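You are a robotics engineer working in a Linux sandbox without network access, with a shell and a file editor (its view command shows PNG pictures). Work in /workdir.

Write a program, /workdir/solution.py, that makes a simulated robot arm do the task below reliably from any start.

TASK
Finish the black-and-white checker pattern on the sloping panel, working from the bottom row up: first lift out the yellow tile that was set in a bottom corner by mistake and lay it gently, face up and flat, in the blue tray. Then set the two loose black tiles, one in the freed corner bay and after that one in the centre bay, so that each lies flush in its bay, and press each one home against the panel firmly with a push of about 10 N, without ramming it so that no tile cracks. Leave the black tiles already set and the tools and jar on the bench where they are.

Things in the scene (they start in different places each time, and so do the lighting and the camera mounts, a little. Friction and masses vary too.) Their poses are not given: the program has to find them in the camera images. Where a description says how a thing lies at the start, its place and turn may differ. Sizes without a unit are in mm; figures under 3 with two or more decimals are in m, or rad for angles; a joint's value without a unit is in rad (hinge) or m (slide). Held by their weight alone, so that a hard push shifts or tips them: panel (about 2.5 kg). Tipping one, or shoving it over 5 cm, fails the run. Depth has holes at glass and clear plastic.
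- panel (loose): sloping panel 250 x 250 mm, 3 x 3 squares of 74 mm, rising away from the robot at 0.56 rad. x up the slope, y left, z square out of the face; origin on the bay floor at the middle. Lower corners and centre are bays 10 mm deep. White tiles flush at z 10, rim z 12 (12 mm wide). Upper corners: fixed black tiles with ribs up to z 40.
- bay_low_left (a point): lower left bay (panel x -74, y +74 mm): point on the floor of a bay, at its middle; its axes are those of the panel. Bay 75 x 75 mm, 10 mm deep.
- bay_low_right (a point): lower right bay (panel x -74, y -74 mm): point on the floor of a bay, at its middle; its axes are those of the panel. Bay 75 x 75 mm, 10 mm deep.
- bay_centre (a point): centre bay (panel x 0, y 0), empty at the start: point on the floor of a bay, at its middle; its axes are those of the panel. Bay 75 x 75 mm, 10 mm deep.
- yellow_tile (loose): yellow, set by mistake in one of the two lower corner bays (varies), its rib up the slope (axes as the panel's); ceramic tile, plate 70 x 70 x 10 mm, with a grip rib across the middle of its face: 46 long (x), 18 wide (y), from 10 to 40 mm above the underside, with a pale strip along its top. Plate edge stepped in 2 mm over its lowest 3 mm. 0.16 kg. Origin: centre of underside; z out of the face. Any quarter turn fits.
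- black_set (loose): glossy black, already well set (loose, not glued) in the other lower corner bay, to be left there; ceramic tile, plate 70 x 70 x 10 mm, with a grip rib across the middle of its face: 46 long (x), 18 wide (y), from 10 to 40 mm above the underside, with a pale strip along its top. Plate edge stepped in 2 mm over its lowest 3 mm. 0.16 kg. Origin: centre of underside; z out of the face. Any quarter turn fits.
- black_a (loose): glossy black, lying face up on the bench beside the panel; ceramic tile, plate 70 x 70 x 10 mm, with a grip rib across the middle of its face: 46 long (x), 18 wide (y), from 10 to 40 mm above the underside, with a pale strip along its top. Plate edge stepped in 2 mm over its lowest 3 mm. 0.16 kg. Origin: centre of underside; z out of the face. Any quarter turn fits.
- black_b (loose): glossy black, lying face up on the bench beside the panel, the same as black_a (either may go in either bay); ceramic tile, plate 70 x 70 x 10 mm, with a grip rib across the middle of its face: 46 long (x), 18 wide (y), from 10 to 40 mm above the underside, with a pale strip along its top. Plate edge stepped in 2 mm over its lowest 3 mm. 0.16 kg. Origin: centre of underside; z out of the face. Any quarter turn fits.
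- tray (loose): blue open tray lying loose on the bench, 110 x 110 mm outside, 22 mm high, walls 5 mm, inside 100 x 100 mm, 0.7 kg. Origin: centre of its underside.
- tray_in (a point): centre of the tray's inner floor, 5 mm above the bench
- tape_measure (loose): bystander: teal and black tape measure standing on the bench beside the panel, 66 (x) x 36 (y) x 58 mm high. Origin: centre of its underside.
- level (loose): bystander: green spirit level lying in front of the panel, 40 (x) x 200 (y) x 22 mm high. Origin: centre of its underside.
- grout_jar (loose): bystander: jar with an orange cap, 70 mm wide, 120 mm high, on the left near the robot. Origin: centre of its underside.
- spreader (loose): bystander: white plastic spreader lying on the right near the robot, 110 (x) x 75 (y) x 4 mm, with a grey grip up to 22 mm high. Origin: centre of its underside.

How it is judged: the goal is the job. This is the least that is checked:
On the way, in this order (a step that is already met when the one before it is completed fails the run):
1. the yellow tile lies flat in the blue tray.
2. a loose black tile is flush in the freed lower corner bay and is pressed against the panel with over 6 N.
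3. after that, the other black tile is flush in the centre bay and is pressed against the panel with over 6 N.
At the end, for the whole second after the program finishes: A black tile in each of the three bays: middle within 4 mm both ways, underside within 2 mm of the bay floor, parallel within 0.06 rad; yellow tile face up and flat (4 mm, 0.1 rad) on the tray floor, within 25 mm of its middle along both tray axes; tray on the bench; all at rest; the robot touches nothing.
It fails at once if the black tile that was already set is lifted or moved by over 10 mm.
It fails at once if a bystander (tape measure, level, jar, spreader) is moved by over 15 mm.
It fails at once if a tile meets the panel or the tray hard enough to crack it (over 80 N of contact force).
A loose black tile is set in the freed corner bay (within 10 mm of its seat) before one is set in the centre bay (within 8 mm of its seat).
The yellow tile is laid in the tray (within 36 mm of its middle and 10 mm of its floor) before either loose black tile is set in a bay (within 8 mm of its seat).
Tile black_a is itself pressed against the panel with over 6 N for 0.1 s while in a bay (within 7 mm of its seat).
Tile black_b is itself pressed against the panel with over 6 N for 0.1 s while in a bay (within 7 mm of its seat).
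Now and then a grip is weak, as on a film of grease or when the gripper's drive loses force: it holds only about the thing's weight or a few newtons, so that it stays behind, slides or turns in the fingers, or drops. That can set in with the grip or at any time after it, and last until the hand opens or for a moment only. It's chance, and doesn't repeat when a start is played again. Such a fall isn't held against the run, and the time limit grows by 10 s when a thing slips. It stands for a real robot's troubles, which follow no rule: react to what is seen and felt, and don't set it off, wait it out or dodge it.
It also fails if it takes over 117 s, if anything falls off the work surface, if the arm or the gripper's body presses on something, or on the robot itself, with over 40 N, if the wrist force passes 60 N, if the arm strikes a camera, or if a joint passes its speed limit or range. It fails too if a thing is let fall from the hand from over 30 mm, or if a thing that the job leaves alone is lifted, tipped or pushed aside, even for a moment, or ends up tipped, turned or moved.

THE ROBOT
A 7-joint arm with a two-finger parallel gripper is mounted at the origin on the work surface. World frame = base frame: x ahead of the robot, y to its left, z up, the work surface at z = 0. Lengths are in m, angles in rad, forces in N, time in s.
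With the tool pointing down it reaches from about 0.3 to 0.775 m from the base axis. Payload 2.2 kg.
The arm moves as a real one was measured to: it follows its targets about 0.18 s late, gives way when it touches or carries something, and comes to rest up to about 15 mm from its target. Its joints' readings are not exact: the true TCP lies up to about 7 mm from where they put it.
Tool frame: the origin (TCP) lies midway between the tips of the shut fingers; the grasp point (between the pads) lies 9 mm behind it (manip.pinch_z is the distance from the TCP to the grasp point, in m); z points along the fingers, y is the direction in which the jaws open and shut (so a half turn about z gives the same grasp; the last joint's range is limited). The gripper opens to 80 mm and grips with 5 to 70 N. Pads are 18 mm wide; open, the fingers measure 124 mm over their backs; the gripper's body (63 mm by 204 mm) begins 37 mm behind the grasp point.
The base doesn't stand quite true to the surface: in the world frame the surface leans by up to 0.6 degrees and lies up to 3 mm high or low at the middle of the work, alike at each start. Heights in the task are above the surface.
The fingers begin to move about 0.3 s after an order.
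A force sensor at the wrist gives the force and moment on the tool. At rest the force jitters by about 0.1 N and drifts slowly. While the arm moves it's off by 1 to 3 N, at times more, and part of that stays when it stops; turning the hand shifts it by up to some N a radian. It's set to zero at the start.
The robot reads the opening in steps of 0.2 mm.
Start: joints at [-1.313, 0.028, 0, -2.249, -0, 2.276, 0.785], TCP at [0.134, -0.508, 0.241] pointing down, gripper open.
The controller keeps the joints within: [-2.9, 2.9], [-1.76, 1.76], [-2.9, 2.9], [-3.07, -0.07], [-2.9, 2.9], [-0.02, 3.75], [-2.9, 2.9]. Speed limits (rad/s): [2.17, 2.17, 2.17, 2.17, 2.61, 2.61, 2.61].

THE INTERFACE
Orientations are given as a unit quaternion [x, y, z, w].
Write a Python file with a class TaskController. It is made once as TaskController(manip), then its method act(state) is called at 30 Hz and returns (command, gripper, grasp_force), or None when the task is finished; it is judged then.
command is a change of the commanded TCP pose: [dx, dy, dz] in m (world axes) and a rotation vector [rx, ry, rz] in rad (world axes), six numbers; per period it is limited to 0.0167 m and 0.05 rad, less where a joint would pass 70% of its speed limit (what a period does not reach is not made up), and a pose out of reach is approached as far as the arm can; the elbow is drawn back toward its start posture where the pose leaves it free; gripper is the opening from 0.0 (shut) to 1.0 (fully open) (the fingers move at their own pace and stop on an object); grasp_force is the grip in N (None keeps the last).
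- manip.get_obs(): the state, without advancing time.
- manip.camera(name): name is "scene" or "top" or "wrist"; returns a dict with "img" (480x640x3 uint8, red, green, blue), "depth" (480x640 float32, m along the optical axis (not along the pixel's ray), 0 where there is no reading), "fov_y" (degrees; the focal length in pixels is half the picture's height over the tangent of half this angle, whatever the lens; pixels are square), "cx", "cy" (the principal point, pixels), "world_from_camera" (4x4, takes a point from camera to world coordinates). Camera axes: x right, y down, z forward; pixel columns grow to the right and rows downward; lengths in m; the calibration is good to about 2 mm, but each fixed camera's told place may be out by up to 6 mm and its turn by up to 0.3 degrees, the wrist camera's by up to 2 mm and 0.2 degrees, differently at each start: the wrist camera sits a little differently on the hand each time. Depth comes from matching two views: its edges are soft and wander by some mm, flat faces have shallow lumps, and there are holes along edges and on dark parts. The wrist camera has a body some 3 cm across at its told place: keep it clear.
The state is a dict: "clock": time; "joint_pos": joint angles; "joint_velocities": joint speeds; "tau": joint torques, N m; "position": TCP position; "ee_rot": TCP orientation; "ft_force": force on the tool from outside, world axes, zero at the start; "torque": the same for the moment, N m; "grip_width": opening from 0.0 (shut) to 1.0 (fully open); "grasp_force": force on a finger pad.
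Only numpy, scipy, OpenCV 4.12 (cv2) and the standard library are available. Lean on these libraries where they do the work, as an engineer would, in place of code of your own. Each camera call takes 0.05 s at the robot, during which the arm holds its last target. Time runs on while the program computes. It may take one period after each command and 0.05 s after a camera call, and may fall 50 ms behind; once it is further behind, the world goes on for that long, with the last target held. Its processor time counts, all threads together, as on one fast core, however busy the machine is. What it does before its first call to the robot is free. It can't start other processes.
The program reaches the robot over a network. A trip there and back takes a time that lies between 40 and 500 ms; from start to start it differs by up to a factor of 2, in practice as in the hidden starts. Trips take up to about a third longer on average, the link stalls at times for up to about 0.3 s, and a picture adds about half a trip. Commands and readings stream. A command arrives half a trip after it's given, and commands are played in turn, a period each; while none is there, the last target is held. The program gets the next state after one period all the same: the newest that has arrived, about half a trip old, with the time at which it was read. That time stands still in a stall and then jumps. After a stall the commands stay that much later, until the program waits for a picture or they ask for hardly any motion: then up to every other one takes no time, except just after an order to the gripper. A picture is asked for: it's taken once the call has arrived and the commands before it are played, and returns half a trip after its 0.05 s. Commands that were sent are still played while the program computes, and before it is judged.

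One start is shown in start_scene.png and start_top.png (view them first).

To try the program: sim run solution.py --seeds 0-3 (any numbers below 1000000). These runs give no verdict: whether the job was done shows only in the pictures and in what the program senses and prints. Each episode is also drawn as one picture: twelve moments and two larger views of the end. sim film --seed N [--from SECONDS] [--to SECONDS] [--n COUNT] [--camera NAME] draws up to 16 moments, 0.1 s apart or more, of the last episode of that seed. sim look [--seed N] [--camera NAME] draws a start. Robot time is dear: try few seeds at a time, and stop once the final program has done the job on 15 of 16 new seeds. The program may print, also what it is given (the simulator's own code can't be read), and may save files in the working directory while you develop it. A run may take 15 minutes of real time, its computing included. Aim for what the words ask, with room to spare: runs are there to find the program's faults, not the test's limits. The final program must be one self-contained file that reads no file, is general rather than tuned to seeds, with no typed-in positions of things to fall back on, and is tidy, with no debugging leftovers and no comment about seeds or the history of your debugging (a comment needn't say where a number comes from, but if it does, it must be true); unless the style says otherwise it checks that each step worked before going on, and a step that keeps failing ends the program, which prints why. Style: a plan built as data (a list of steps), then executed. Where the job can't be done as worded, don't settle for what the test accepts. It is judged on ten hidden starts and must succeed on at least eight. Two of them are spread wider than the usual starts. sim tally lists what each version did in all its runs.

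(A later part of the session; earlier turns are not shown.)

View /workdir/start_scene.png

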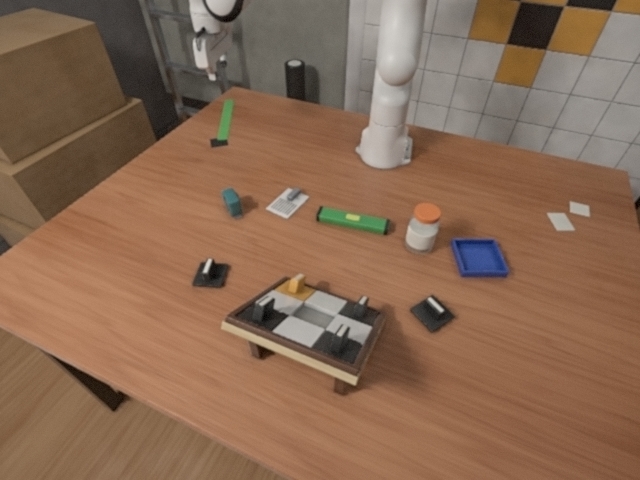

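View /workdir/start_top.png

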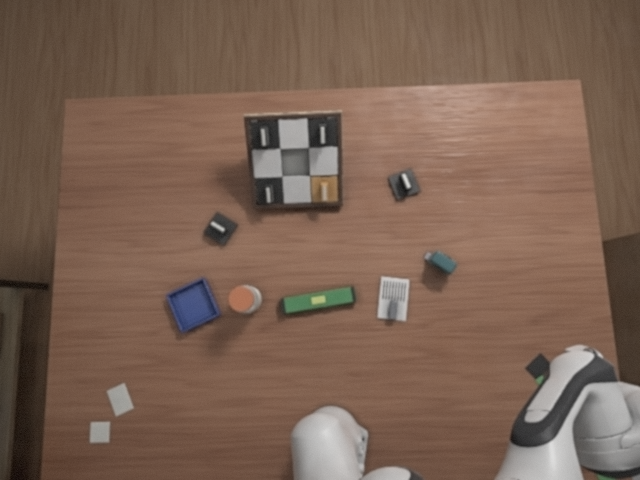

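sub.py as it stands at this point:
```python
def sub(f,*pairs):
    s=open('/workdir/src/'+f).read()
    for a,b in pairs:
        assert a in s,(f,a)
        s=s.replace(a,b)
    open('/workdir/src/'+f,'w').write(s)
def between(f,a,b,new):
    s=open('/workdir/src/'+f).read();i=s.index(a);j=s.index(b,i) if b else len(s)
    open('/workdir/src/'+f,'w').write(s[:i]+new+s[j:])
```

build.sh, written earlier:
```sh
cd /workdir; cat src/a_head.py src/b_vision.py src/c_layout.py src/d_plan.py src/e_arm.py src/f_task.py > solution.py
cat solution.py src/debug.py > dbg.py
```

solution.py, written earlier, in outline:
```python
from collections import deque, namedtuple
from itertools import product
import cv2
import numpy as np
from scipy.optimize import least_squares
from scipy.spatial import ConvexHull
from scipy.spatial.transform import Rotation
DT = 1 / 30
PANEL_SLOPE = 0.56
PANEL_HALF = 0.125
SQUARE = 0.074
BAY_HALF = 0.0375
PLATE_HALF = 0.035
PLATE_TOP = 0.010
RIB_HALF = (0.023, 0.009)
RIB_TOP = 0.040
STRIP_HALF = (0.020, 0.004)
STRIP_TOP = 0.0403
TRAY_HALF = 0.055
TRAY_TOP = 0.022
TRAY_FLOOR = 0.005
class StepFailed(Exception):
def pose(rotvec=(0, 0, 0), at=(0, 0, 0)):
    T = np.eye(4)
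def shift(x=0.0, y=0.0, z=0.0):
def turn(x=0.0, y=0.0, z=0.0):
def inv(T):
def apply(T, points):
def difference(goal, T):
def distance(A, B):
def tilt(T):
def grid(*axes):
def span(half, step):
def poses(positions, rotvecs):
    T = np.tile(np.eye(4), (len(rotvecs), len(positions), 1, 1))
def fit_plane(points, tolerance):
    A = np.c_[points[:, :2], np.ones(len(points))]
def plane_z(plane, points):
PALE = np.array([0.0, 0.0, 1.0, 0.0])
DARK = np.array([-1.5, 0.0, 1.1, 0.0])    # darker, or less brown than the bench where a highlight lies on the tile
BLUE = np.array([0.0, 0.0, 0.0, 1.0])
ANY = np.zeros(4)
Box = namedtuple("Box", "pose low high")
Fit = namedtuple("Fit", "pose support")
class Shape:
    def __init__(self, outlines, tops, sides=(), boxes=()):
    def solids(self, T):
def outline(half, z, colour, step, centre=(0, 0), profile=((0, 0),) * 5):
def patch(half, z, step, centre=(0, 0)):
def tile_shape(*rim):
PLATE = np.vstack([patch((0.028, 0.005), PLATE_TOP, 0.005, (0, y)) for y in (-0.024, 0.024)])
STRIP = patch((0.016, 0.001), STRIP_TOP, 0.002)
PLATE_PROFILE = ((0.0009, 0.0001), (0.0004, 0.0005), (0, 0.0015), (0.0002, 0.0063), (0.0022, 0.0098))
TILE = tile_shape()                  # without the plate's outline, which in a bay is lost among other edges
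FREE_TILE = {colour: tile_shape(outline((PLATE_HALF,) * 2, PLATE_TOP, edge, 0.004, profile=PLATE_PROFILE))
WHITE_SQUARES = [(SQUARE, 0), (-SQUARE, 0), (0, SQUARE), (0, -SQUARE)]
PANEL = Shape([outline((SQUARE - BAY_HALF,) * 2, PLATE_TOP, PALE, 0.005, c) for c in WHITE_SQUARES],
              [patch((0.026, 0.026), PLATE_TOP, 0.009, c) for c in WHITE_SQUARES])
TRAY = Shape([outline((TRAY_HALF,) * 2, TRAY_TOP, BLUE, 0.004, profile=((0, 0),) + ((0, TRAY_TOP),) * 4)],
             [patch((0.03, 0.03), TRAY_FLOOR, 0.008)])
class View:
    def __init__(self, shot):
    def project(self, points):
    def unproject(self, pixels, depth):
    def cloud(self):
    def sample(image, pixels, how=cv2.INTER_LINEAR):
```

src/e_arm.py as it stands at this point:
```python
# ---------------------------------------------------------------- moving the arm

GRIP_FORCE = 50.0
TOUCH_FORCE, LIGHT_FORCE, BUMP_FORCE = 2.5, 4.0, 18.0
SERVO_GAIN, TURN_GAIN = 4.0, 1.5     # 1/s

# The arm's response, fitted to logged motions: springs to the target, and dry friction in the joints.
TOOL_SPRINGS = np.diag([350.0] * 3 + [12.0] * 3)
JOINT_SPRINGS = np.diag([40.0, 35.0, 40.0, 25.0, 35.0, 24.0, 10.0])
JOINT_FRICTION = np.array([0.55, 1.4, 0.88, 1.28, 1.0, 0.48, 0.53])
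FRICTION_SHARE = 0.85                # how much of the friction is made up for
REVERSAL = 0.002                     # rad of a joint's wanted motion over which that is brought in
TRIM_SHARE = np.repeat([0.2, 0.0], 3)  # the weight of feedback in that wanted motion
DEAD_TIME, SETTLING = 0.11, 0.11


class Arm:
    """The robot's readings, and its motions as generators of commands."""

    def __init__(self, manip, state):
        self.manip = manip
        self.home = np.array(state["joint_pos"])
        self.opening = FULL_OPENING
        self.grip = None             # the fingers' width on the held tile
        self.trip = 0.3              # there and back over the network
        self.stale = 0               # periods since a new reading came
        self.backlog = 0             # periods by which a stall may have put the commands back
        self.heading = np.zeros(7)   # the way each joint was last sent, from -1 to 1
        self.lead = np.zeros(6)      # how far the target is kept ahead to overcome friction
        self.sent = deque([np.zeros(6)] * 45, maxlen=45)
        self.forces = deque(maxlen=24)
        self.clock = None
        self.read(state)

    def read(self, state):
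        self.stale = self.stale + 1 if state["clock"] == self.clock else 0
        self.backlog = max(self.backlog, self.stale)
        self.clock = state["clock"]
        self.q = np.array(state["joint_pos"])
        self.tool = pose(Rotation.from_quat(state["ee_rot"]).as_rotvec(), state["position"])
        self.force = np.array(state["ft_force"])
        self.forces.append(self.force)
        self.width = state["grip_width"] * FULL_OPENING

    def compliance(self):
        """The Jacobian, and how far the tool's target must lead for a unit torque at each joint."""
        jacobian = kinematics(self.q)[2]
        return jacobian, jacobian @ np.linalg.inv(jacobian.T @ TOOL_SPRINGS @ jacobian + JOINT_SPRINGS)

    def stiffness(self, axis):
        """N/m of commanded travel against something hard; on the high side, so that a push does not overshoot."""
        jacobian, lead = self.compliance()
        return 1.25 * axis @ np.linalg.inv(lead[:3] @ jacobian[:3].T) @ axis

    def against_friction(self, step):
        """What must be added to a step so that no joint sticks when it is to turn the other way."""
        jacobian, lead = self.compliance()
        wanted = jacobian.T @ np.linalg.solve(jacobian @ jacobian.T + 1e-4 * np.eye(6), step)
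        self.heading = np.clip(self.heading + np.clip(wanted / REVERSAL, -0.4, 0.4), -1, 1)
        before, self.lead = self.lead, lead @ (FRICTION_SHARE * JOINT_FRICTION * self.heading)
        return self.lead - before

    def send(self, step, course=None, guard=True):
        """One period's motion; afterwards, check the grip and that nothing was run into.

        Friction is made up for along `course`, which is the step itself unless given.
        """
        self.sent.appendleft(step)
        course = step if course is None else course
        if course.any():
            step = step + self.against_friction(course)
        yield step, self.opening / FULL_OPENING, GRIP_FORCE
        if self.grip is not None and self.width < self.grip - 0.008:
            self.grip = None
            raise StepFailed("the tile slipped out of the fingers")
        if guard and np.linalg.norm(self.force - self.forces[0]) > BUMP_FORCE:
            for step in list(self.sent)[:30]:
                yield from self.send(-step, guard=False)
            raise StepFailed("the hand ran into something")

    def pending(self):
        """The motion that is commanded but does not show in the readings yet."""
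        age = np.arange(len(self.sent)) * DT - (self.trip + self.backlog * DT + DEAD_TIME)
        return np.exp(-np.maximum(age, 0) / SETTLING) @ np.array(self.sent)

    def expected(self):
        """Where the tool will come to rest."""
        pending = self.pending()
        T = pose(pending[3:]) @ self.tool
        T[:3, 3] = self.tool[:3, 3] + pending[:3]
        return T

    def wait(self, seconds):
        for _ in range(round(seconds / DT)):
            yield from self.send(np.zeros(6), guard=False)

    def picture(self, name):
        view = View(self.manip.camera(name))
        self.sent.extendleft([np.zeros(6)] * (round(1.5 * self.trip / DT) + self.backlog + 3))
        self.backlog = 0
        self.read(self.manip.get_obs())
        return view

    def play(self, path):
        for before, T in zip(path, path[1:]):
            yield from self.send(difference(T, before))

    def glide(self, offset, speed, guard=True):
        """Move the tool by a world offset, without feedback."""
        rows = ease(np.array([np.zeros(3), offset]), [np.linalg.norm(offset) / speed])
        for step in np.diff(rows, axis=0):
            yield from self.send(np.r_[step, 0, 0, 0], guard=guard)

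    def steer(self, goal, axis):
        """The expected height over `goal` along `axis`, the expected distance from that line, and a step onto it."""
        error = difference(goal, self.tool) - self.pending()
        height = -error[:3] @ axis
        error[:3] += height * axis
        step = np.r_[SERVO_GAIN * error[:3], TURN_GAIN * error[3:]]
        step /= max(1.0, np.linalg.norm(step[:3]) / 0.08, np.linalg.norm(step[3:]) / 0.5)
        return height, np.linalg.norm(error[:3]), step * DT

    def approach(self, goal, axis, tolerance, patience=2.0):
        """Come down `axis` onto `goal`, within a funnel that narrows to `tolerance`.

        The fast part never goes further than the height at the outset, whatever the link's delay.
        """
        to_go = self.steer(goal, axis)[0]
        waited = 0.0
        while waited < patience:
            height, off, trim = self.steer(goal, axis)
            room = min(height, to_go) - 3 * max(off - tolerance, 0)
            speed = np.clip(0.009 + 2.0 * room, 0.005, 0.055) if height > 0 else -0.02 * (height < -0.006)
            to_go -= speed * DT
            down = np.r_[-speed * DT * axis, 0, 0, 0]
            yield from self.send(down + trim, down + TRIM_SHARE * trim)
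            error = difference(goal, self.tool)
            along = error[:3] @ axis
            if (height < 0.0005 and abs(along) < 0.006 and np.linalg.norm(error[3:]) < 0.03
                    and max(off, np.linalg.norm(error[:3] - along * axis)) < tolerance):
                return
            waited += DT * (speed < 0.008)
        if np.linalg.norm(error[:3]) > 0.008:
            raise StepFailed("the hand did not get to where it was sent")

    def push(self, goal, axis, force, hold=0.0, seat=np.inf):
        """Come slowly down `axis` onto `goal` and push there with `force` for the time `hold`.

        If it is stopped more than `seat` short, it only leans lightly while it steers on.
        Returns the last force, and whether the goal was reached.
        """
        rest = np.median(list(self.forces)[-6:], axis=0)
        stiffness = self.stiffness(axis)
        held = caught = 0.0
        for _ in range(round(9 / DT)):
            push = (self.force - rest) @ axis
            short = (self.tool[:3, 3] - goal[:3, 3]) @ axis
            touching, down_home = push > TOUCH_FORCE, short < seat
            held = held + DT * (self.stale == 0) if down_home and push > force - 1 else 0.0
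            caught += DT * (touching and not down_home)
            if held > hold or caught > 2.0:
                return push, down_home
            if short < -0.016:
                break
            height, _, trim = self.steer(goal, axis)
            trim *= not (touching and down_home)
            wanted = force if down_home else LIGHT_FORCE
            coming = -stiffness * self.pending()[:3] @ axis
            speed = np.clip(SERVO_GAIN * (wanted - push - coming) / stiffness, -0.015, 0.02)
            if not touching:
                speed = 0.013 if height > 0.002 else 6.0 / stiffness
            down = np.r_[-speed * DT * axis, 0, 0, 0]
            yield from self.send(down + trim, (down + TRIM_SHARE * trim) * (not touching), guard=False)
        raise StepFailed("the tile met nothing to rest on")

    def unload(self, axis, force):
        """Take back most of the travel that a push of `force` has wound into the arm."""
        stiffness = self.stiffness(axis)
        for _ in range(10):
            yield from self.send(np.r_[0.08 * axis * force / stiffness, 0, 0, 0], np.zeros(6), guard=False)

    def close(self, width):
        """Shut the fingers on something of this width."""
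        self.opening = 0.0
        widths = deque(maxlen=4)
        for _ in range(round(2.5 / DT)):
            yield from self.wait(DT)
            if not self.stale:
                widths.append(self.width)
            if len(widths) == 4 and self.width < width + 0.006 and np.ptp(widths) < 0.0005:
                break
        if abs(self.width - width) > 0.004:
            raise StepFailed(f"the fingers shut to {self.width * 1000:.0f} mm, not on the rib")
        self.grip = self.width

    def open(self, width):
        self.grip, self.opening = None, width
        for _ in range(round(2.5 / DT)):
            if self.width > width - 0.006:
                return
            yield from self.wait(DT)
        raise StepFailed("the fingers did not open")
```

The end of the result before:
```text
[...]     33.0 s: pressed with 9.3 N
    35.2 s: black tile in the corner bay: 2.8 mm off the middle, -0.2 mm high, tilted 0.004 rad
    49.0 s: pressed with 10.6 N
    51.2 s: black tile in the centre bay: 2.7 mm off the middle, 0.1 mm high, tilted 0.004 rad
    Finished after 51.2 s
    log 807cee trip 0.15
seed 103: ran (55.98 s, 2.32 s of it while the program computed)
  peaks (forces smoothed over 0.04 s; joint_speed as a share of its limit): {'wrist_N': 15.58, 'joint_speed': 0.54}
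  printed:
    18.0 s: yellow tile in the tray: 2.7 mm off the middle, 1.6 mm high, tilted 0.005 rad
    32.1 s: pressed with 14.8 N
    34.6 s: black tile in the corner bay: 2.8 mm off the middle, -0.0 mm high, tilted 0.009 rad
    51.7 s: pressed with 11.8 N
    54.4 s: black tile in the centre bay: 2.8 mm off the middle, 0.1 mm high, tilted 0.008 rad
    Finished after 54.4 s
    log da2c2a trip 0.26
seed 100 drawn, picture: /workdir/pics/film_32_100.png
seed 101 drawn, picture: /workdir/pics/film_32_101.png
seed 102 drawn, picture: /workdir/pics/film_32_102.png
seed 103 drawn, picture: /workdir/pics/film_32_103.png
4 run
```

```bash
cd /workdir; export OMP_NUM_THREADS=1; cat > t4.py <<'E'
import pickle,sys
from solution import *
import numpy as np
np.set_printoptions(precision=1,suppress=True,linewidth=250)
for h in sys.argv[1:]:
    L=pickle.load(open(f'data/r_{h}.pkl','rb'));T=L['ticks']
    idx=[i for i,t in enumerate(T) if t[2].startswith('press_home') and 'push' in t[2]]
    for g in np.split(idx,np.nonzero(np.diff(idx)>1)[0]+1):
        ax=T[g[0]][4];goal=T[g[0]][3];rest=np.median([T[i][0]['ft_force'] for i in range(g[0]-5,g[0]+1)],0)
        r=range(g[0],g[-1]+30)
        f=np.array([(T[i][0]['ft_force']-rest)@ax for i in r]);s=np.array([(T[i][0]['position']-goal[:3,3])@ax for i in r])*1e3
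        c=np.cumsum([-T[i][1][0][:3]@ax for i in r])*1e3
        k=max(np.argmax(f>2.5)-18,0);a=Arm(None,T[g[-1]][0])
        print(h,'trip %.2f'%L['trip'],'K %.0f'%a.stiffness(ax),'end',len(g)-k,a.q);print(' f',f[k::2]);print(' s',s[k::2]);print(' c',c[k::2]-c[k])
E
python t4.py da2c2a 929705 6e45ad 807cee
```

View /workdir/pics/film_32_103.png

```text
da2c2a trip 0.26 K 1217 end 58 [-0.1  0.3 -0.  -2.6  0.2  3.   0.3]
 f [-0.2 -0.3  1.1  1.4  1.5  1.9  2.2  2.1  2.2  2.6  2.9  3.1  3.5  3.8  4.2  4.5  5.6  6.4  6.8  7.2  8.   8.7  9.6 11.  11.7 12.1 12.9 13.5 13.9 14.8 15.2 15.7 15.7 14.  14.6 14.8 15.1 14.6 11.5  1.   0.9  0.7  1.   1.4]
 s [ 0.2 -0.1 -0.3 -0.3 -0.4 -0.4 -0.4 -0.4 -0.4 -0.5 -0.5 -0.5 -0.5 -0.6 -0.6 -0.6 -0.6 -0.6 -0.6 -0.7 -0.7 -0.7 -0.7 -0.7 -0.7 -0.7 -0.7 -0.7 -0.7 -0.7 -0.7 -0.7 -0.8 -0.8 -0.8 -0.8 -0.8 -0.8 -0.7 -0.8 -0.8 -0.7 -0.7 -0.7]
 c [  0.    0.3   0.6   0.9   1.2   1.5   1.8   2.2   2.5   3.1   3.8   4.4   4.9   5.3   5.5   5.7   5.8   5.9   6.    6.1   6.2   6.2   6.1   5.8   5.5   5.2   4.9   4.5   4.2   3.    1.1  -0.8  -2.8  -4.7  -5.7  -5.7  -5.7  -5.7  -5.7  -5.7  -5.7
  -5.7 -12.  -19.9]
da2c2a trip 0.26 K 1165 end 61 [-0.6  0.3  0.4 -2.5  0.2  3.1  0.1]
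 f [-0.5 -0.2 -0.3 -0.2 -0.2  1.3  1.7  2.   2.2  2.6  2.9  3.   3.2  3.5  3.8  4.1  4.2  4.9  5.4  6.3  6.8  7.5  8.1  9.3 10.6 11.6 12.4 13.  11.7 12.3 11.6 11.6 12.5 11.  11.1 11.3 11.8 12.4 10.6 11.  11.2 11.  11.3  2.1  1.7]
 s [ 2.3  1.9  1.4  0.9  0.9  0.2  0.1  0.1  0.1  0.1  0.1  0.   0.   0.  -0.  -0.  -0.  -0.1 -0.1 -0.1 -0.1 -0.1 -0.1 -0.2 -0.2 -0.2 -0.2 -0.2 -0.2 -0.2 -0.2 -0.2 -0.2 -0.2 -0.2 -0.2 -0.2 -0.2 -0.2 -0.2 -0.2 -0.2 -0.2 -0.1  0. ]
 c [ 0.   0.3  0.7  1.   1.3  1.6  2.   2.3  2.6  3.2  3.8  4.3  4.7  5.1  5.4  5.6  5.9  6.   6.   6.1  6.1  6.1  6.1  6.   5.7  5.4  5.   4.6  4.6  4.5  4.4  2.8  1.2 -0.4 -2.  -3.6 -3.6 -3.6 -3.6 -3.6 -3.6 -3.6 -3.6 -3.6 -3.6]
929705 trip 0.29 K 1083 end 47 [ 0.1  0.4 -0.1 -2.3  0.   2.9  0.9]
 f [ 0.1  0.1  0.1 -0.1  0.1 -0.1  1.4  1.8  2.1  2.5  2.9  3.5  4.5  5.9  7.2  7.9  9.2 10.7 12.  12.6 12.5 12.4 12.4 12.4 12.1 11.9 11.7 11.7 11.7 11.6 11.1  9.9  9.1  7.8  0.9  0.9  1.1  0.9]
 s [ 2.5  2.   1.6  1.1  0.7  0.4  0.2  0.2  0.2  0.1  0.1  0.1  0.1  0.1  0.1  0.1  0.   0.   0.  -0.   0.  -0.   0.   0.   0.   0.   0.   0.   0.   0.   0.   0.   0.   0.1  0.1  0.1  0.1  0.1]
 c [ 0.   0.4  0.7  1.1  1.5  1.8  2.2  2.5  2.9  3.6  4.4  5.   5.3  5.4  5.2  5.   4.6  4.1  3.6  3.2  3.   2.9  2.9  2.9  1.1 -0.7 -2.5 -4.3 -6.1 -6.1 -6.1 -6.1 -6.1 -6.1 -6.1 -6.1 -6.1 -9. ]
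929705 trip 0.29 K 1030 end 62 [ 0.1  0.5 -0.1 -2.2 -0.2  3.   1.2]
 f [ 0.8  0.8  0.5  0.3  0.5  0.8  2.2  2.1  2.3  2.6  2.6  3.   3.2  3.4  3.8  4.   4.8  5.4  6.1  6.4  7.2  7.8  8.4  8.8  9.4 10.2 10.9 11.2 11.6 12.  12.7 13.  13.7 13.9 13.5 13.3 13.  12.5 11.8 10.7 10.1  2.1  2.5  2.   2.3  2. ]
 s [3.1 2.4 1.8 1.3 1.  0.5 0.3 0.3 0.3 0.3 0.3 0.2 0.2 0.2 0.2 0.2 0.1 0.1 0.  0.  0.  0.  0.  0.  0.  0.  0.  0.  0.  0.  0.  0.  0.  0.  0.  0.  0.  0.  0.  0.  0.1 0.1 0.3 0.5 0.5 0.6]
 c [  0.    0.4   0.8   1.2   1.6   2.    2.4   2.7   3.1   3.9   4.8   5.5   6.1   6.6   6.9   7.3   7.4   7.5   7.6   7.8   7.9   8.    8.    8.    8.    7.8   7.5   7.3   7.    6.7   6.4   5.2   3.2   1.2  -0.8  -2.8  -3.9  -3.9  -3.9  -3.9  -3.9
  -3.9  -3.9  -3.9  -6.7 -13.7]
6e45ad trip 0.24 K 1059 end 72 [-0.1  0.5 -0.  -2.3  0.1  2.9  0.6]
 f [ 0.  -0.4  0.2 -0.  -0.2 -0.5 -0.4 -0.2  1.9  2.5  2.9  3.1  3.5  3.8  4.   4.5  4.5  5.1  5.4  5.7  5.9  6.4  6.9  7.1  7.6  8.   8.3  8.5  9.   9.5  9.5 10.  10.5 10.7 11.2 11.3 12.  11.7 12.1 12.6 12.9 11.7 11.4 11.8 12.2 11.8 11.   1.2  1.2
  1.   1. ]
 s [ 6.   5.   4.3  3.3  2.6  1.8  1.1  0.4  0.2  0.1  0.1  0.1  0.1  0.1  0.1  0.1  0.1  0.   0.   0.   0.  -0.  -0.  -0.  -0.  -0.  -0.  -0.  -0.1 -0.1 -0.1 -0.1 -0.1 -0.1 -0.1 -0.1 -0.1 -0.1 -0.1 -0.1 -0.1 -0.1 -0.1 -0.1 -0.1 -0.1 -0.1 -0.2 -0.2
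 -0.2 -0.1]
 c [ 0.   0.4  0.8  1.1  1.5  1.9  2.3  2.6  3.   3.7  4.6  5.2  5.8  6.2  6.5  6.7  7.   7.2  7.5  7.8  8.1  8.4  8.5  8.7  8.8  8.8  8.9  8.9  8.9  8.9  8.9  8.8  8.7  8.5  8.4  8.2  7.2  5.4  3.6  1.8 -0.1 -1.  -1.  -1.  -1.  -1.  -1.  -1.  -1.
 -1.  -3.9]
6e45ad trip 0.24 K 1051 end 71 [ 0.   0.5  0.  -2.2  0.1  3.1  0.7]
 f [ 0.5  0.4  0.1 -0.3  1.7  2.1  2.2  2.4  2.5  2.8  2.9  3.2  3.6  3.8  4.1  4.9  5.3  6.1  6.3  6.9  7.2  7.5  7.7  7.9  8.   8.3  8.6  8.9  9.2  9.4  9.6 10.  10.2 10.2 10.2 10.6 10.6 10.7 10.9 10.9 11.1 11.4 11.3  9.4  9.5  1.5  1.3  1.5  1.2
  1. ]
 s [2.  1.4 0.8 0.4 0.2 0.2 0.2 0.2 0.2 0.2 0.2 0.2 0.1 0.1 0.1 0.1 0.1 0.1 0.1 0.1 0.1 0.1 0.1 0.1 0.1 0.1 0.1 0.1 0.1 0.1 0.1 0.1 0.1 0.1 0.1 0.1 0.1 0.1 0.1 0.1 0.1 0.1 0.1 0.1 0.1 0.  0.  0.1 0.2 0.3]
 c [ 0.   0.4  0.8  1.2  1.5  1.9  2.3  2.7  3.1  3.8  4.7  5.4  5.9  6.4  6.7  6.9  7.1  7.2  7.4  7.6  7.8  8.   8.1  8.3  8.4  8.5  8.5  8.6  8.6  8.6  8.5  8.4  8.4  8.4  8.4  8.3  6.7  5.1  3.5  1.9  0.3  0.3  0.3  0.3  0.3  0.3  0.3  0.3  0.3
 -5.9]
807cee trip 0.15 K 1144 end 86 [-0.1  0.3  0.  -2.5 -0.   2.9  0.8]
 f [ 0.4 -0.  -0.2  1.3  1.4  1.6  1.5  1.9  2.   2.5  2.8  3.   3.3  3.7  4.2  5.3  5.7  6.4  6.5  6.8  7.1  6.9  7.2  7.4  7.6  8.   8.3  8.4  8.6  8.5  8.6  8.7  8.8  8.8  8.8  8.9  9.1  9.1  9.4  9.3  9.3  9.5  9.3  9.3  9.4  9.5  9.4  9.6  9.5
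  9.5  9.5  1.6  1.4  1.3  1.   1.1  1.1  1.1]
 s [ 1.   0.7  0.4  0.1  0.1  0.1  0.1  0.1  0.1  0.1  0.   0.   0.  -0.  -0.  -0.1 -0.1 -0.1 -0.1 -0.1 -0.1 -0.1 -0.1 -0.1 -0.1 -0.2 -0.2 -0.2 -0.2 -0.2 -0.2 -0.2 -0.2 -0.2 -0.2 -0.2 -0.2 -0.2 -0.2 -0.2 -0.2 -0.2 -0.2 -0.2 -0.2 -0.2 -0.2 -0.2 -0.2
 -0.2 -0.2 -0.4 -1.2 -1.7 -2.3 -2.5 -2.8 -2.9]
 c [  0.    0.3   0.7   1.    1.4   1.7   2.1   2.4   2.8   3.4   4.3   5.    5.6   6.    6.2   6.3   6.4   6.5   6.7   6.9   7.2   7.5   7.7   7.9   8.1   8.1   8.2   8.2   8.3   8.4   8.5   8.7   8.8   8.9   9.    9.    9.    9.1   9.1   9.2   9.2
   9.3   9.3   8.7   7.4   6.1   4.8   3.5   2.8   2.8   2.8   2.8   2.8   2.8  -0.1  -7.4 -15.8 -19.7]
807cee trip 0.15 K 1091 end 52 [ 0.1  0.4 -0.1 -2.4 -0.2  3.1  1.1]
 f [ 0.  -0.1 -0.1 -0.2 -0.1  0.2  1.6  1.8  2.3  2.9  3.2  3.6  4.   4.4  4.9  5.7  6.4  7.2  8.7  9.9 10.2 11.3 10.9 10.4 10.  11.2 10.6 10.1 10.5 10.8 10.4 10.   9.2  9.   1.1  1.5  1.4  1.3  1.1  1.1  1.1]
 s [ 3.4  2.6  2.   1.4  0.8  0.5  0.4  0.4  0.3  0.3  0.3  0.2  0.2  0.2  0.1  0.1  0.   0.   0.   0.  -0.  -0.  -0.1 -0.1 -0.1 -0.1 -0.1 -0.1 -0.1 -0.2 -0.2 -0.2 -0.2 -0.2 -0.2 -0.1  0.   0.1  0.1  0.1  0.1]
 c [  0.    0.4   0.7   1.1   1.5   1.8   2.2   2.5   2.9   3.6   4.5   5.2   5.7   6.1   6.4   6.6   6.8   6.9   6.8   6.6   6.4   6.1   6.1   6.1   6.2   6.1   5.4   3.8   2.3   0.7  -0.8  -1.6  -1.6  -1.6  -1.6  -1.6  -1.6  -4.5 -11.6 -19.8 -23.7]
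```

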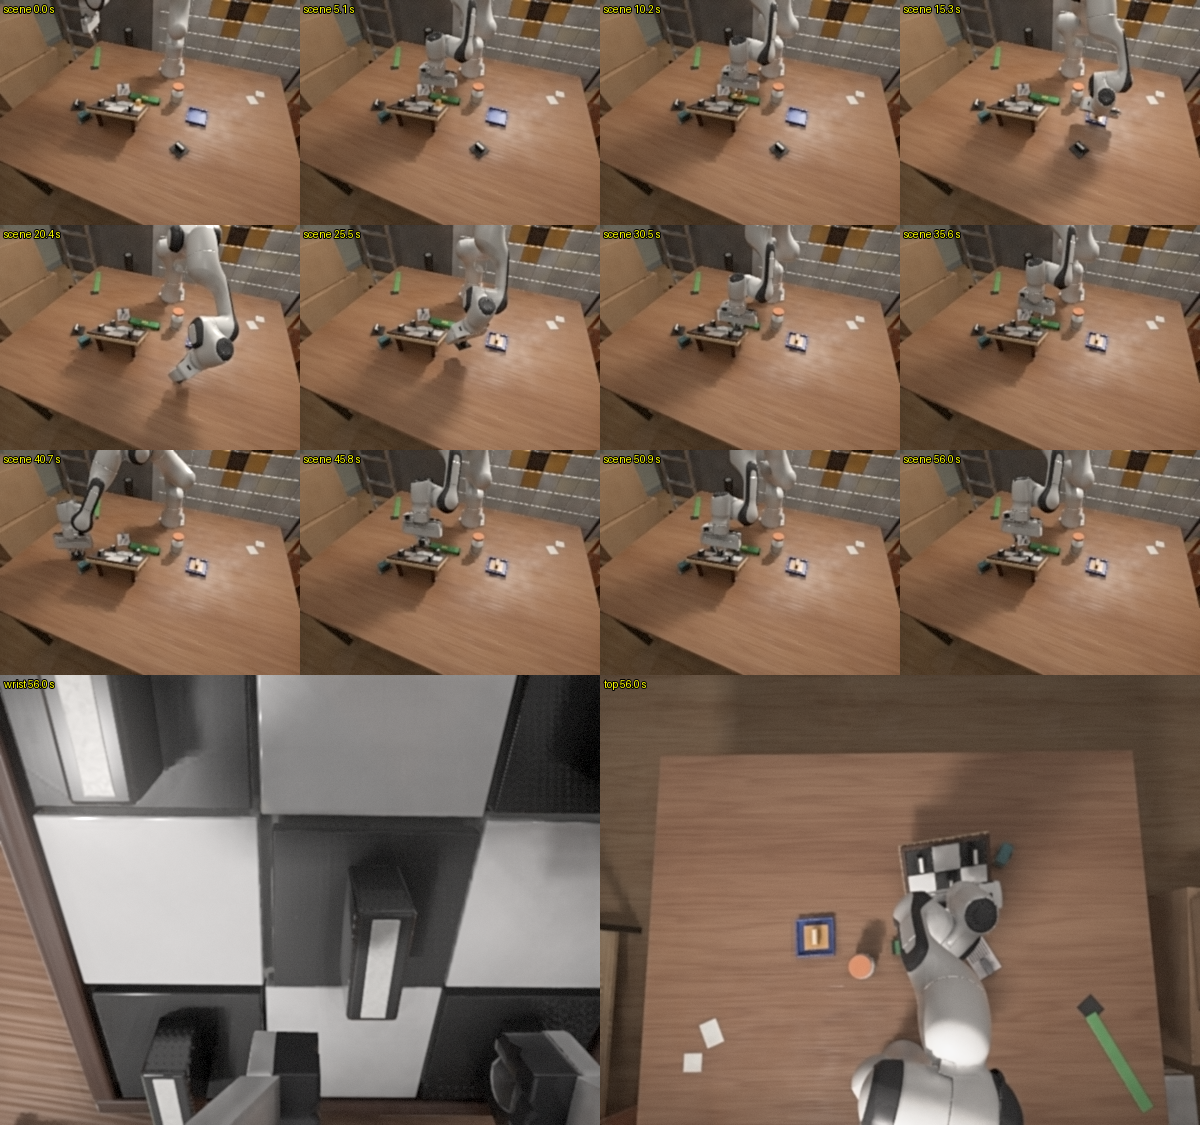

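```bash
cd /workdir; export OMP_NUM_THREADS=1; cat > t5.py <<'E'
import pickle,sys,glob
from solution import *
import numpy as np
np.set_printoptions(precision=1,suppress=True,linewidth=250)
rows=[]
W,H=400,260;n=0;im=np.full((H*4,W*4,3),255,np.uint8)
for h in 'da2c2a 929705 6e45ad 807cee a4844c b455b4 dc2b75 7ec96b'.split():
    L=pickle.load(open(f'data/r_{h}.pkl','rb'));T=L['ticks']
    idx=[i for i,t in enumerate(T) if t[2].startswith('press_home') and 'push' in t[2]]
    for g in np.split(idx,np.nonzero(np.diff(idx)>1)[0]+1):
        ax=T[g[0]][4];goal=T[g[0]][3];rest=np.median([T[i][0]['ft_force'] for i in range(g[0]-5,g[0]+1)],0)
        r=range(g[0],g[-1]+20)
        F=np.array([(T[i][0]['ft_force']-rest) for i in r]);f=F@ax;fl=F@goal[:3,:3]
        c=np.cumsum([-T[i][1][0][:3]@ax for i in r])*1e3;q=np.array([T[i][0]['joint_pos'] for i in r])
        k=max(np.argmax(f>1.2)-3,0);K=Arm(None,T[g[-1]][0]).stiffness(ax)/1e3
        d=round((L['trip']+.2)*30);cd=np.r_[np.zeros(d),c][:len(c)]
        ox,oy=n%4*W,n//4*H;n+=1
        def pl(y,col): cv2.polylines(im,[np.c_[ox+np.arange(len(y))*4,oy+H-60-y*11].astype(np.int32)],False,col,1,cv2.LINE_AA)
        pl(np.zeros(95),(200,200,200));pl(np.full(95,10.),(200,200,200))
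        pl(f[k:],(0,0,0));pl(K*(cd[k:]-cd[k]),(0,0,255));pl(fl[k:,0],(255,200,0));pl(fl[k:,1],(0,200,255))
        for j,col in (2,(0,160,0)),(4,(255,0,0)): pl((q[k:,j]-q[k,j])*100,col)
        cv2.putText(im,f'{h} {q[k]}',(ox,oy+12),0,.4,(0,0,0))
cv2.imwrite('m.png',im)
E
python t5.py
```

View /workdir/m.png

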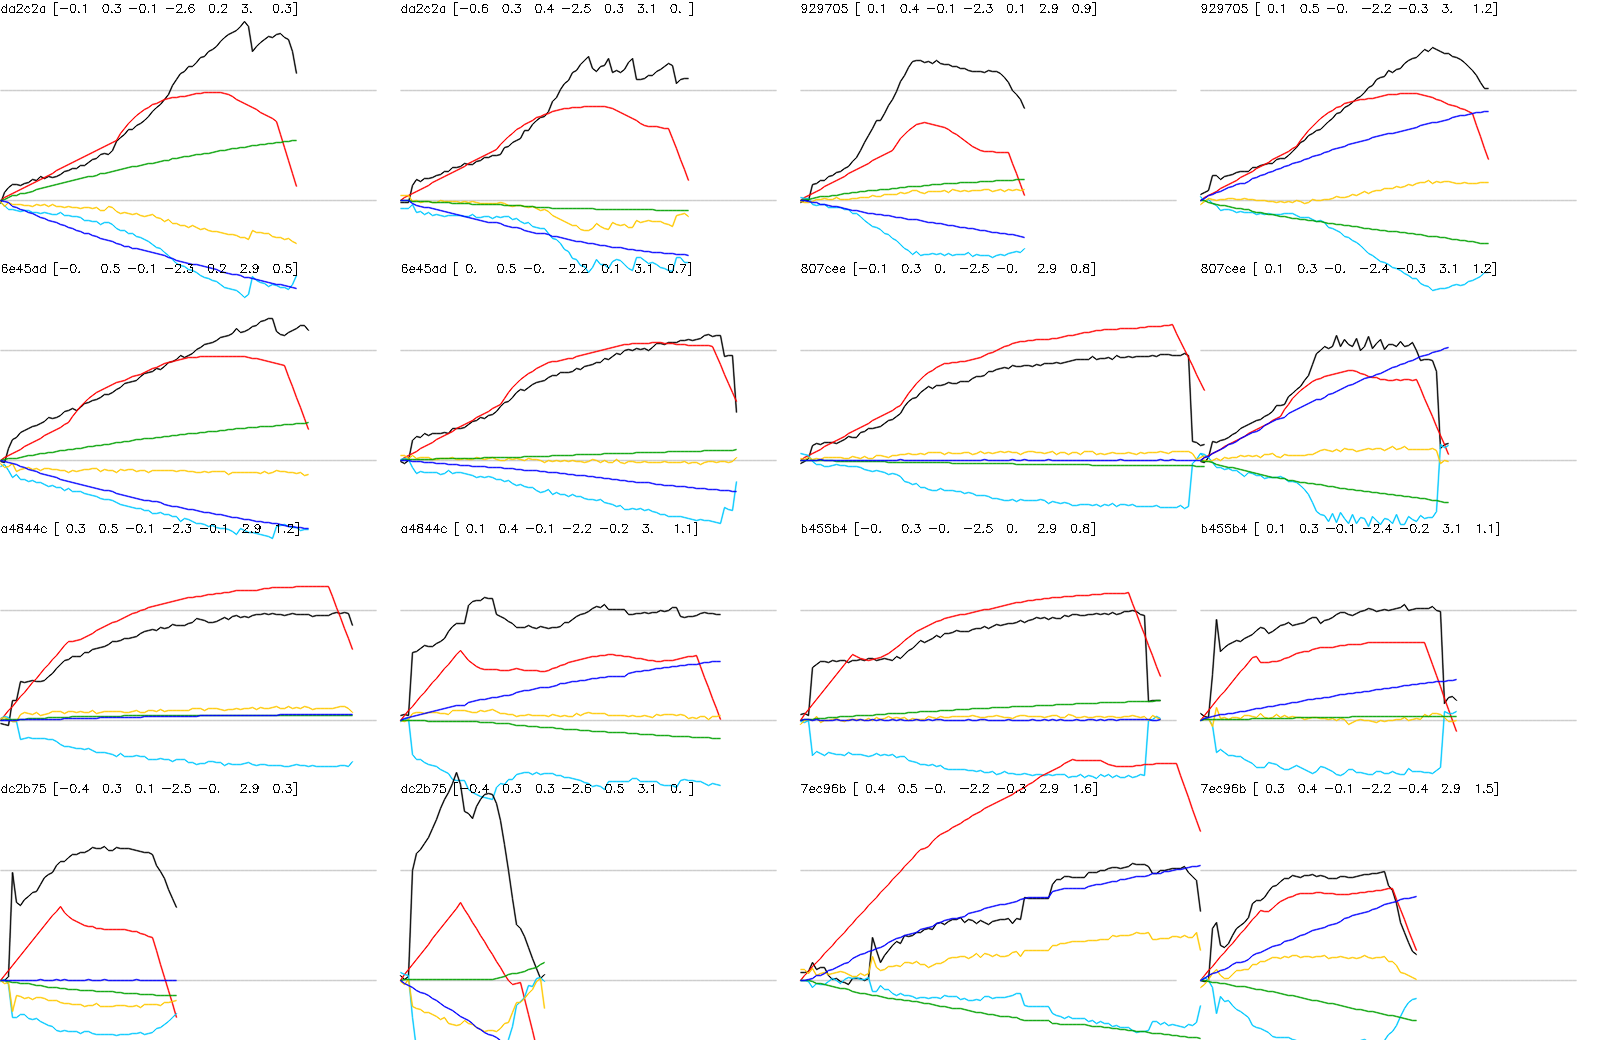

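```bash
cd /workdir; export OMP_NUM_THREADS=1; python - <<'E'
from sub import *
sub('e_arm.py',("        held = caught = 0.0\n        for _ in range(round(9 / DT)):","        held = caught = resting = 0.0\n        for _ in range(round(12 / DT)):"),
("            caught += DT * (touching and not down_home)\n","            caught += DT * (touching and not down_home)\n            resting += DT * (touching and down_home)\n"),
("            wanted = force if down_home else LIGHT_FORCE\n","            wanted = min(force, LIGHT_FORCE + FORCE_RISE * resting) if down_home else LIGHT_FORCE\n"),
("SERVO_GAIN, TURN_GAIN =","FORCE_RISE = 1.8                     # N/s; slow, as the elbow goes on settling for a while and adds to a push\nSERVO_GAIN, TURN_GAIN ="))
E
sh build.sh; sim run dbg.py --seeds 103-106
```

```text
seed 103: ran (58.63 s, 1.96 s of it while the program computed)
  peaks (forces smoothed over 0.04 s; joint_speed as a share of its limit): {'wrist_N': 14.04, 'joint_speed': 0.54}
  printed:
    17.9 s: yellow tile in the tray: 1.9 mm off the middle, 1.6 mm high, tilted 0.005 rad
    32.1 s: pressed with 14.7 N
    34.6 s: black tile in the corner bay: 2.8 mm off the middle, 0.1 mm high, tilted 0.009 rad
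    54.3 s: pressed with 10.0 N
    57.0 s: black tile in the centre bay: 2.7 mm off the middle, 0.1 mm high, tilted 0.007 rad
    Finished after 57.0 s
    log da2c2a trip 0.21
seed 104: ran (59.87 s, 2.14 s of it while the program computed)
  peaks (forces smoothed over 0.04 s; joint_speed as a share of its limit): {'wrist_N': 13.06, 'joint_speed': 0.54}
  printed:
    18.8 s: yellow tile in the tray: 2.0 mm off the middle, 0.9 mm high, tilted 0.008 rad
    37.1 s: pressed with 9.5 N
    39.6 s: black tile in the corner bay: 3.0 mm off the middle, -0.1 mm high, tilted 0.007 rad
    55.6 s: pressed with 11.4 N
    58.2 s: black tile in the centre bay: 2.7 mm off the middle, 0.0 mm high, tilted 0.001 rad
    Finished after 58.2 s
    log 3b7d20 trip 0.25
seed 105: ran (59.08 s, 1.95 s of it while the program computed)
  peaks (forces smoothed over 0.04 s; joint_speed as a share of its limit): {'wrist_N': 9.18, 'joint_speed': 0.37}
  printed:
    18.8 s: yellow tile in the tray: 0.6 mm off the middle, 1.4 mm high, tilted 0.010 rad
    37.3 s: pressed with 9.4 N
    39.8 s: black tile in the corner bay: 2.7 mm off the middle, -0.1 mm high, tilted 0.007 rad
    54.9 s: pressed with 9.7 N
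    57.5 s: black tile in the centre bay: 3.0 mm off the middle, 0.1 mm high, tilted 0.008 rad
    Finished after 57.5 s
    log 072aca trip 0.28
seed 106: ran (58.18 s, 2.08 s of it while the program computed)
  peaks (forces smoothed over 0.04 s; joint_speed as a share of its limit): {'wrist_N': 17.53, 'joint_speed': 0.54}
  printed:
    19.1 s: yellow tile in the tray: 1.9 mm off the middle, 1.5 mm high, tilted 0.006 rad
    33.3 s: pressed with 15.3 N
    36.0 s: black tile in the corner bay: 2.9 mm off the middle, 0.2 mm high, tilted 0.009 rad
    54.1 s: pressed with 9.7 N
    56.6 s: black tile in the centre bay: 2.8 mm off the middle, -0.0 mm high, tilted 0.002 rad
    Finished after 56.6 s
    log 6ccad8 trip 0.23
seed 103 drawn, picture: /workdir/pics/film_36_103.png
seed 104 drawn, picture: /workdir/pics/film_36_104.png
seed 105 drawn, picture: /workdir/pics/film_36_105.png
seed 106 drawn, picture: /workdir/pics/film_36_106.png
4 run
```

```bash
cd /workdir; export OMP_NUM_THREADS=1; sed -i "s/'da2c2a 929705.*7ec96b'.split()/sys.argv[1:]/; s/for j,col in (2,(0,160,0)),(4,(255,0,0)): pl((q\[k:,j\]-q\[k,j\])\*100,col)/for j,col in (1,(0,160,0)),(3,(255,0,0)),(5,(255,0,255)): pl((q[k:,j]-q[k,j])*1000,col)/; s/\*4,oy/*2.5,oy/; s/(95/(150/g" t5.py; python t5.py da2c2a 6ccad8 3b7d20 072aca; python t4.py 6ccad8
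```

View /workdir/m.png

```text
6ccad8 trip 0.23 K 1260 end 49 [-0.1  0.2  0.1 -2.6 -0.1  3.   0.9]
 f [ 0.4  0.6  0.1  0.1  0.3  0.4  0.4  1.4  2.3  2.5  2.8  3.2  3.5  4.2  5.4  6.5  7.4  9.2 10.1 11.8 12.1 13.8 14.1 14.6 15.1 15.2 15.  15.  14.3 13.7 13.3 12.6 11.2  8.7  7.3  1.6  1.6  2.   2.1]
 s [ 1.2  0.8  0.5  0.2  0.1 -0.2 -0.4 -0.5 -0.6 -0.6 -0.6 -0.6 -0.6 -0.6 -0.6 -0.6 -0.6 -0.7 -0.7 -0.7 -0.7 -0.7 -0.7 -0.7 -0.7 -0.7 -0.7 -0.7 -0.7 -0.7 -0.7 -0.7 -0.7 -0.6 -0.5 -0.5 -0.1  0.3  1. ]
 c [  0.    0.3   0.6   0.9   1.2   1.5   1.8   2.    2.3   2.3   2.1   2.    1.9   1.8   1.7   1.4   1.2   0.7   0.2  -0.4  -1.   -1.7  -2.4  -3.   -3.6  -5.5  -7.5  -9.4 -11.4 -13.3 -13.3 -13.3 -13.3 -13.3 -13.3 -13.3 -13.3 -13.3 -13.3]
6ccad8 trip 0.23 K 1136 end 187 [-0.2  0.3  0.  -2.5  0.1  3.   0.6]
 f [ 0.3  0.2 -0.1  0.8  2.   1.8  1.9  2.1  2.4  2.8  3.1  3.5  3.5  4.   3.8  4.8  4.4  4.5  4.4  3.9  3.9  4.2  4.3  4.3  4.3  4.5  4.7  4.5  4.6  4.8  5.1  5.1  5.3  5.3  5.5  5.5  5.6  5.5  5.7  5.5  6.1  6.2  6.4  6.2  6.9  6.5  6.8  6.4  6.6
  6.2  6.4  6.   6.   6.   6.3  5.8  5.8  5.9  6.1  6.1  6.   6.1  6.1  5.9  6.   5.6  5.9  5.8  5.7  5.8  6.   6.6  6.7  7.3  7.3  7.4  7.8  7.4  7.9  8.   7.6  8.5  8.8  8.9  9.3  9.1  9.4  9.3  9.1  9.3  9.4  9.4  9.4  9.6  9.7  9.8  9.6  9.7
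  9.7  9.8  9.7  9.5  9.6  5.9  7.3 10.  19.  17.6]
 s [ 1.9  1.2  0.7  0.4  0.2  0.2  0.2  0.2  0.2  0.2  0.2  0.2  0.2  0.2  0.2  0.1  0.1  0.1  0.1  0.1  0.1  0.1  0.1  0.1  0.1  0.1  0.1  0.1  0.1  0.1  0.1  0.1  0.1  0.   0.   0.   0.   0.   0.   0.  -0.  -0.  -0.  -0.1 -0.1 -0.1 -0.1 -0.1 -0.1
 -0.1 -0.3 -0.4 -0.6 -0.9 -1.1 -1.3 -1.6 -1.8 -2.  -2.3 -2.6 -2.8 -3.1 -3.3 -3.6 -3.8 -4.1 -4.3 -4.7 -4.9 -5.  -5.1 -5.1 -5.2 -5.2 -5.3 -5.3 -5.3 -5.4 -5.4 -5.4 -5.4 -5.5 -5.5 -5.5 -5.5 -5.5 -5.5 -5.6 -5.6 -5.6 -5.6 -5.6 -5.6 -5.6 -5.6 -5.6 -5.6
 -5.6 -5.6 -5.6 -5.6 -5.6 -5.6 -5.6 -5.7 -5.9 -5.9]
 c [ 0.   0.3  0.7  1.   1.4  1.7  2.   2.4  2.7  2.7  2.5  2.3  2.3  2.2  2.3  2.4  2.5  2.6  2.7  2.8  3.   3.1  3.2  3.3  3.5  3.6  3.7  3.9  4.   4.1  4.2  4.4  4.5  4.6  4.7  4.9  5.   5.2  5.4  5.6  5.7  5.8  5.9  6.1  6.1  6.3  6.5  6.7  6.9
  7.1  7.3  7.7  7.9  8.2  8.5  8.8  9.1  9.4  9.7 10.1 10.4 10.7 11.  11.3 11.6 11.9 12.2 12.6 12.9 13.2 13.5 13.6 13.8 13.9 14.1 14.2 14.4 14.6 14.7 14.9 15.1 15.2 15.2 15.2 15.2 15.2 15.2 15.3 15.4 15.4 15.5 15.5 15.6 15.6 14.2 12.8 11.5 10.1
  8.7  8.7  8.7  8.7  8.7  8.7  8.7  8.7  5.9 -1.3]
```

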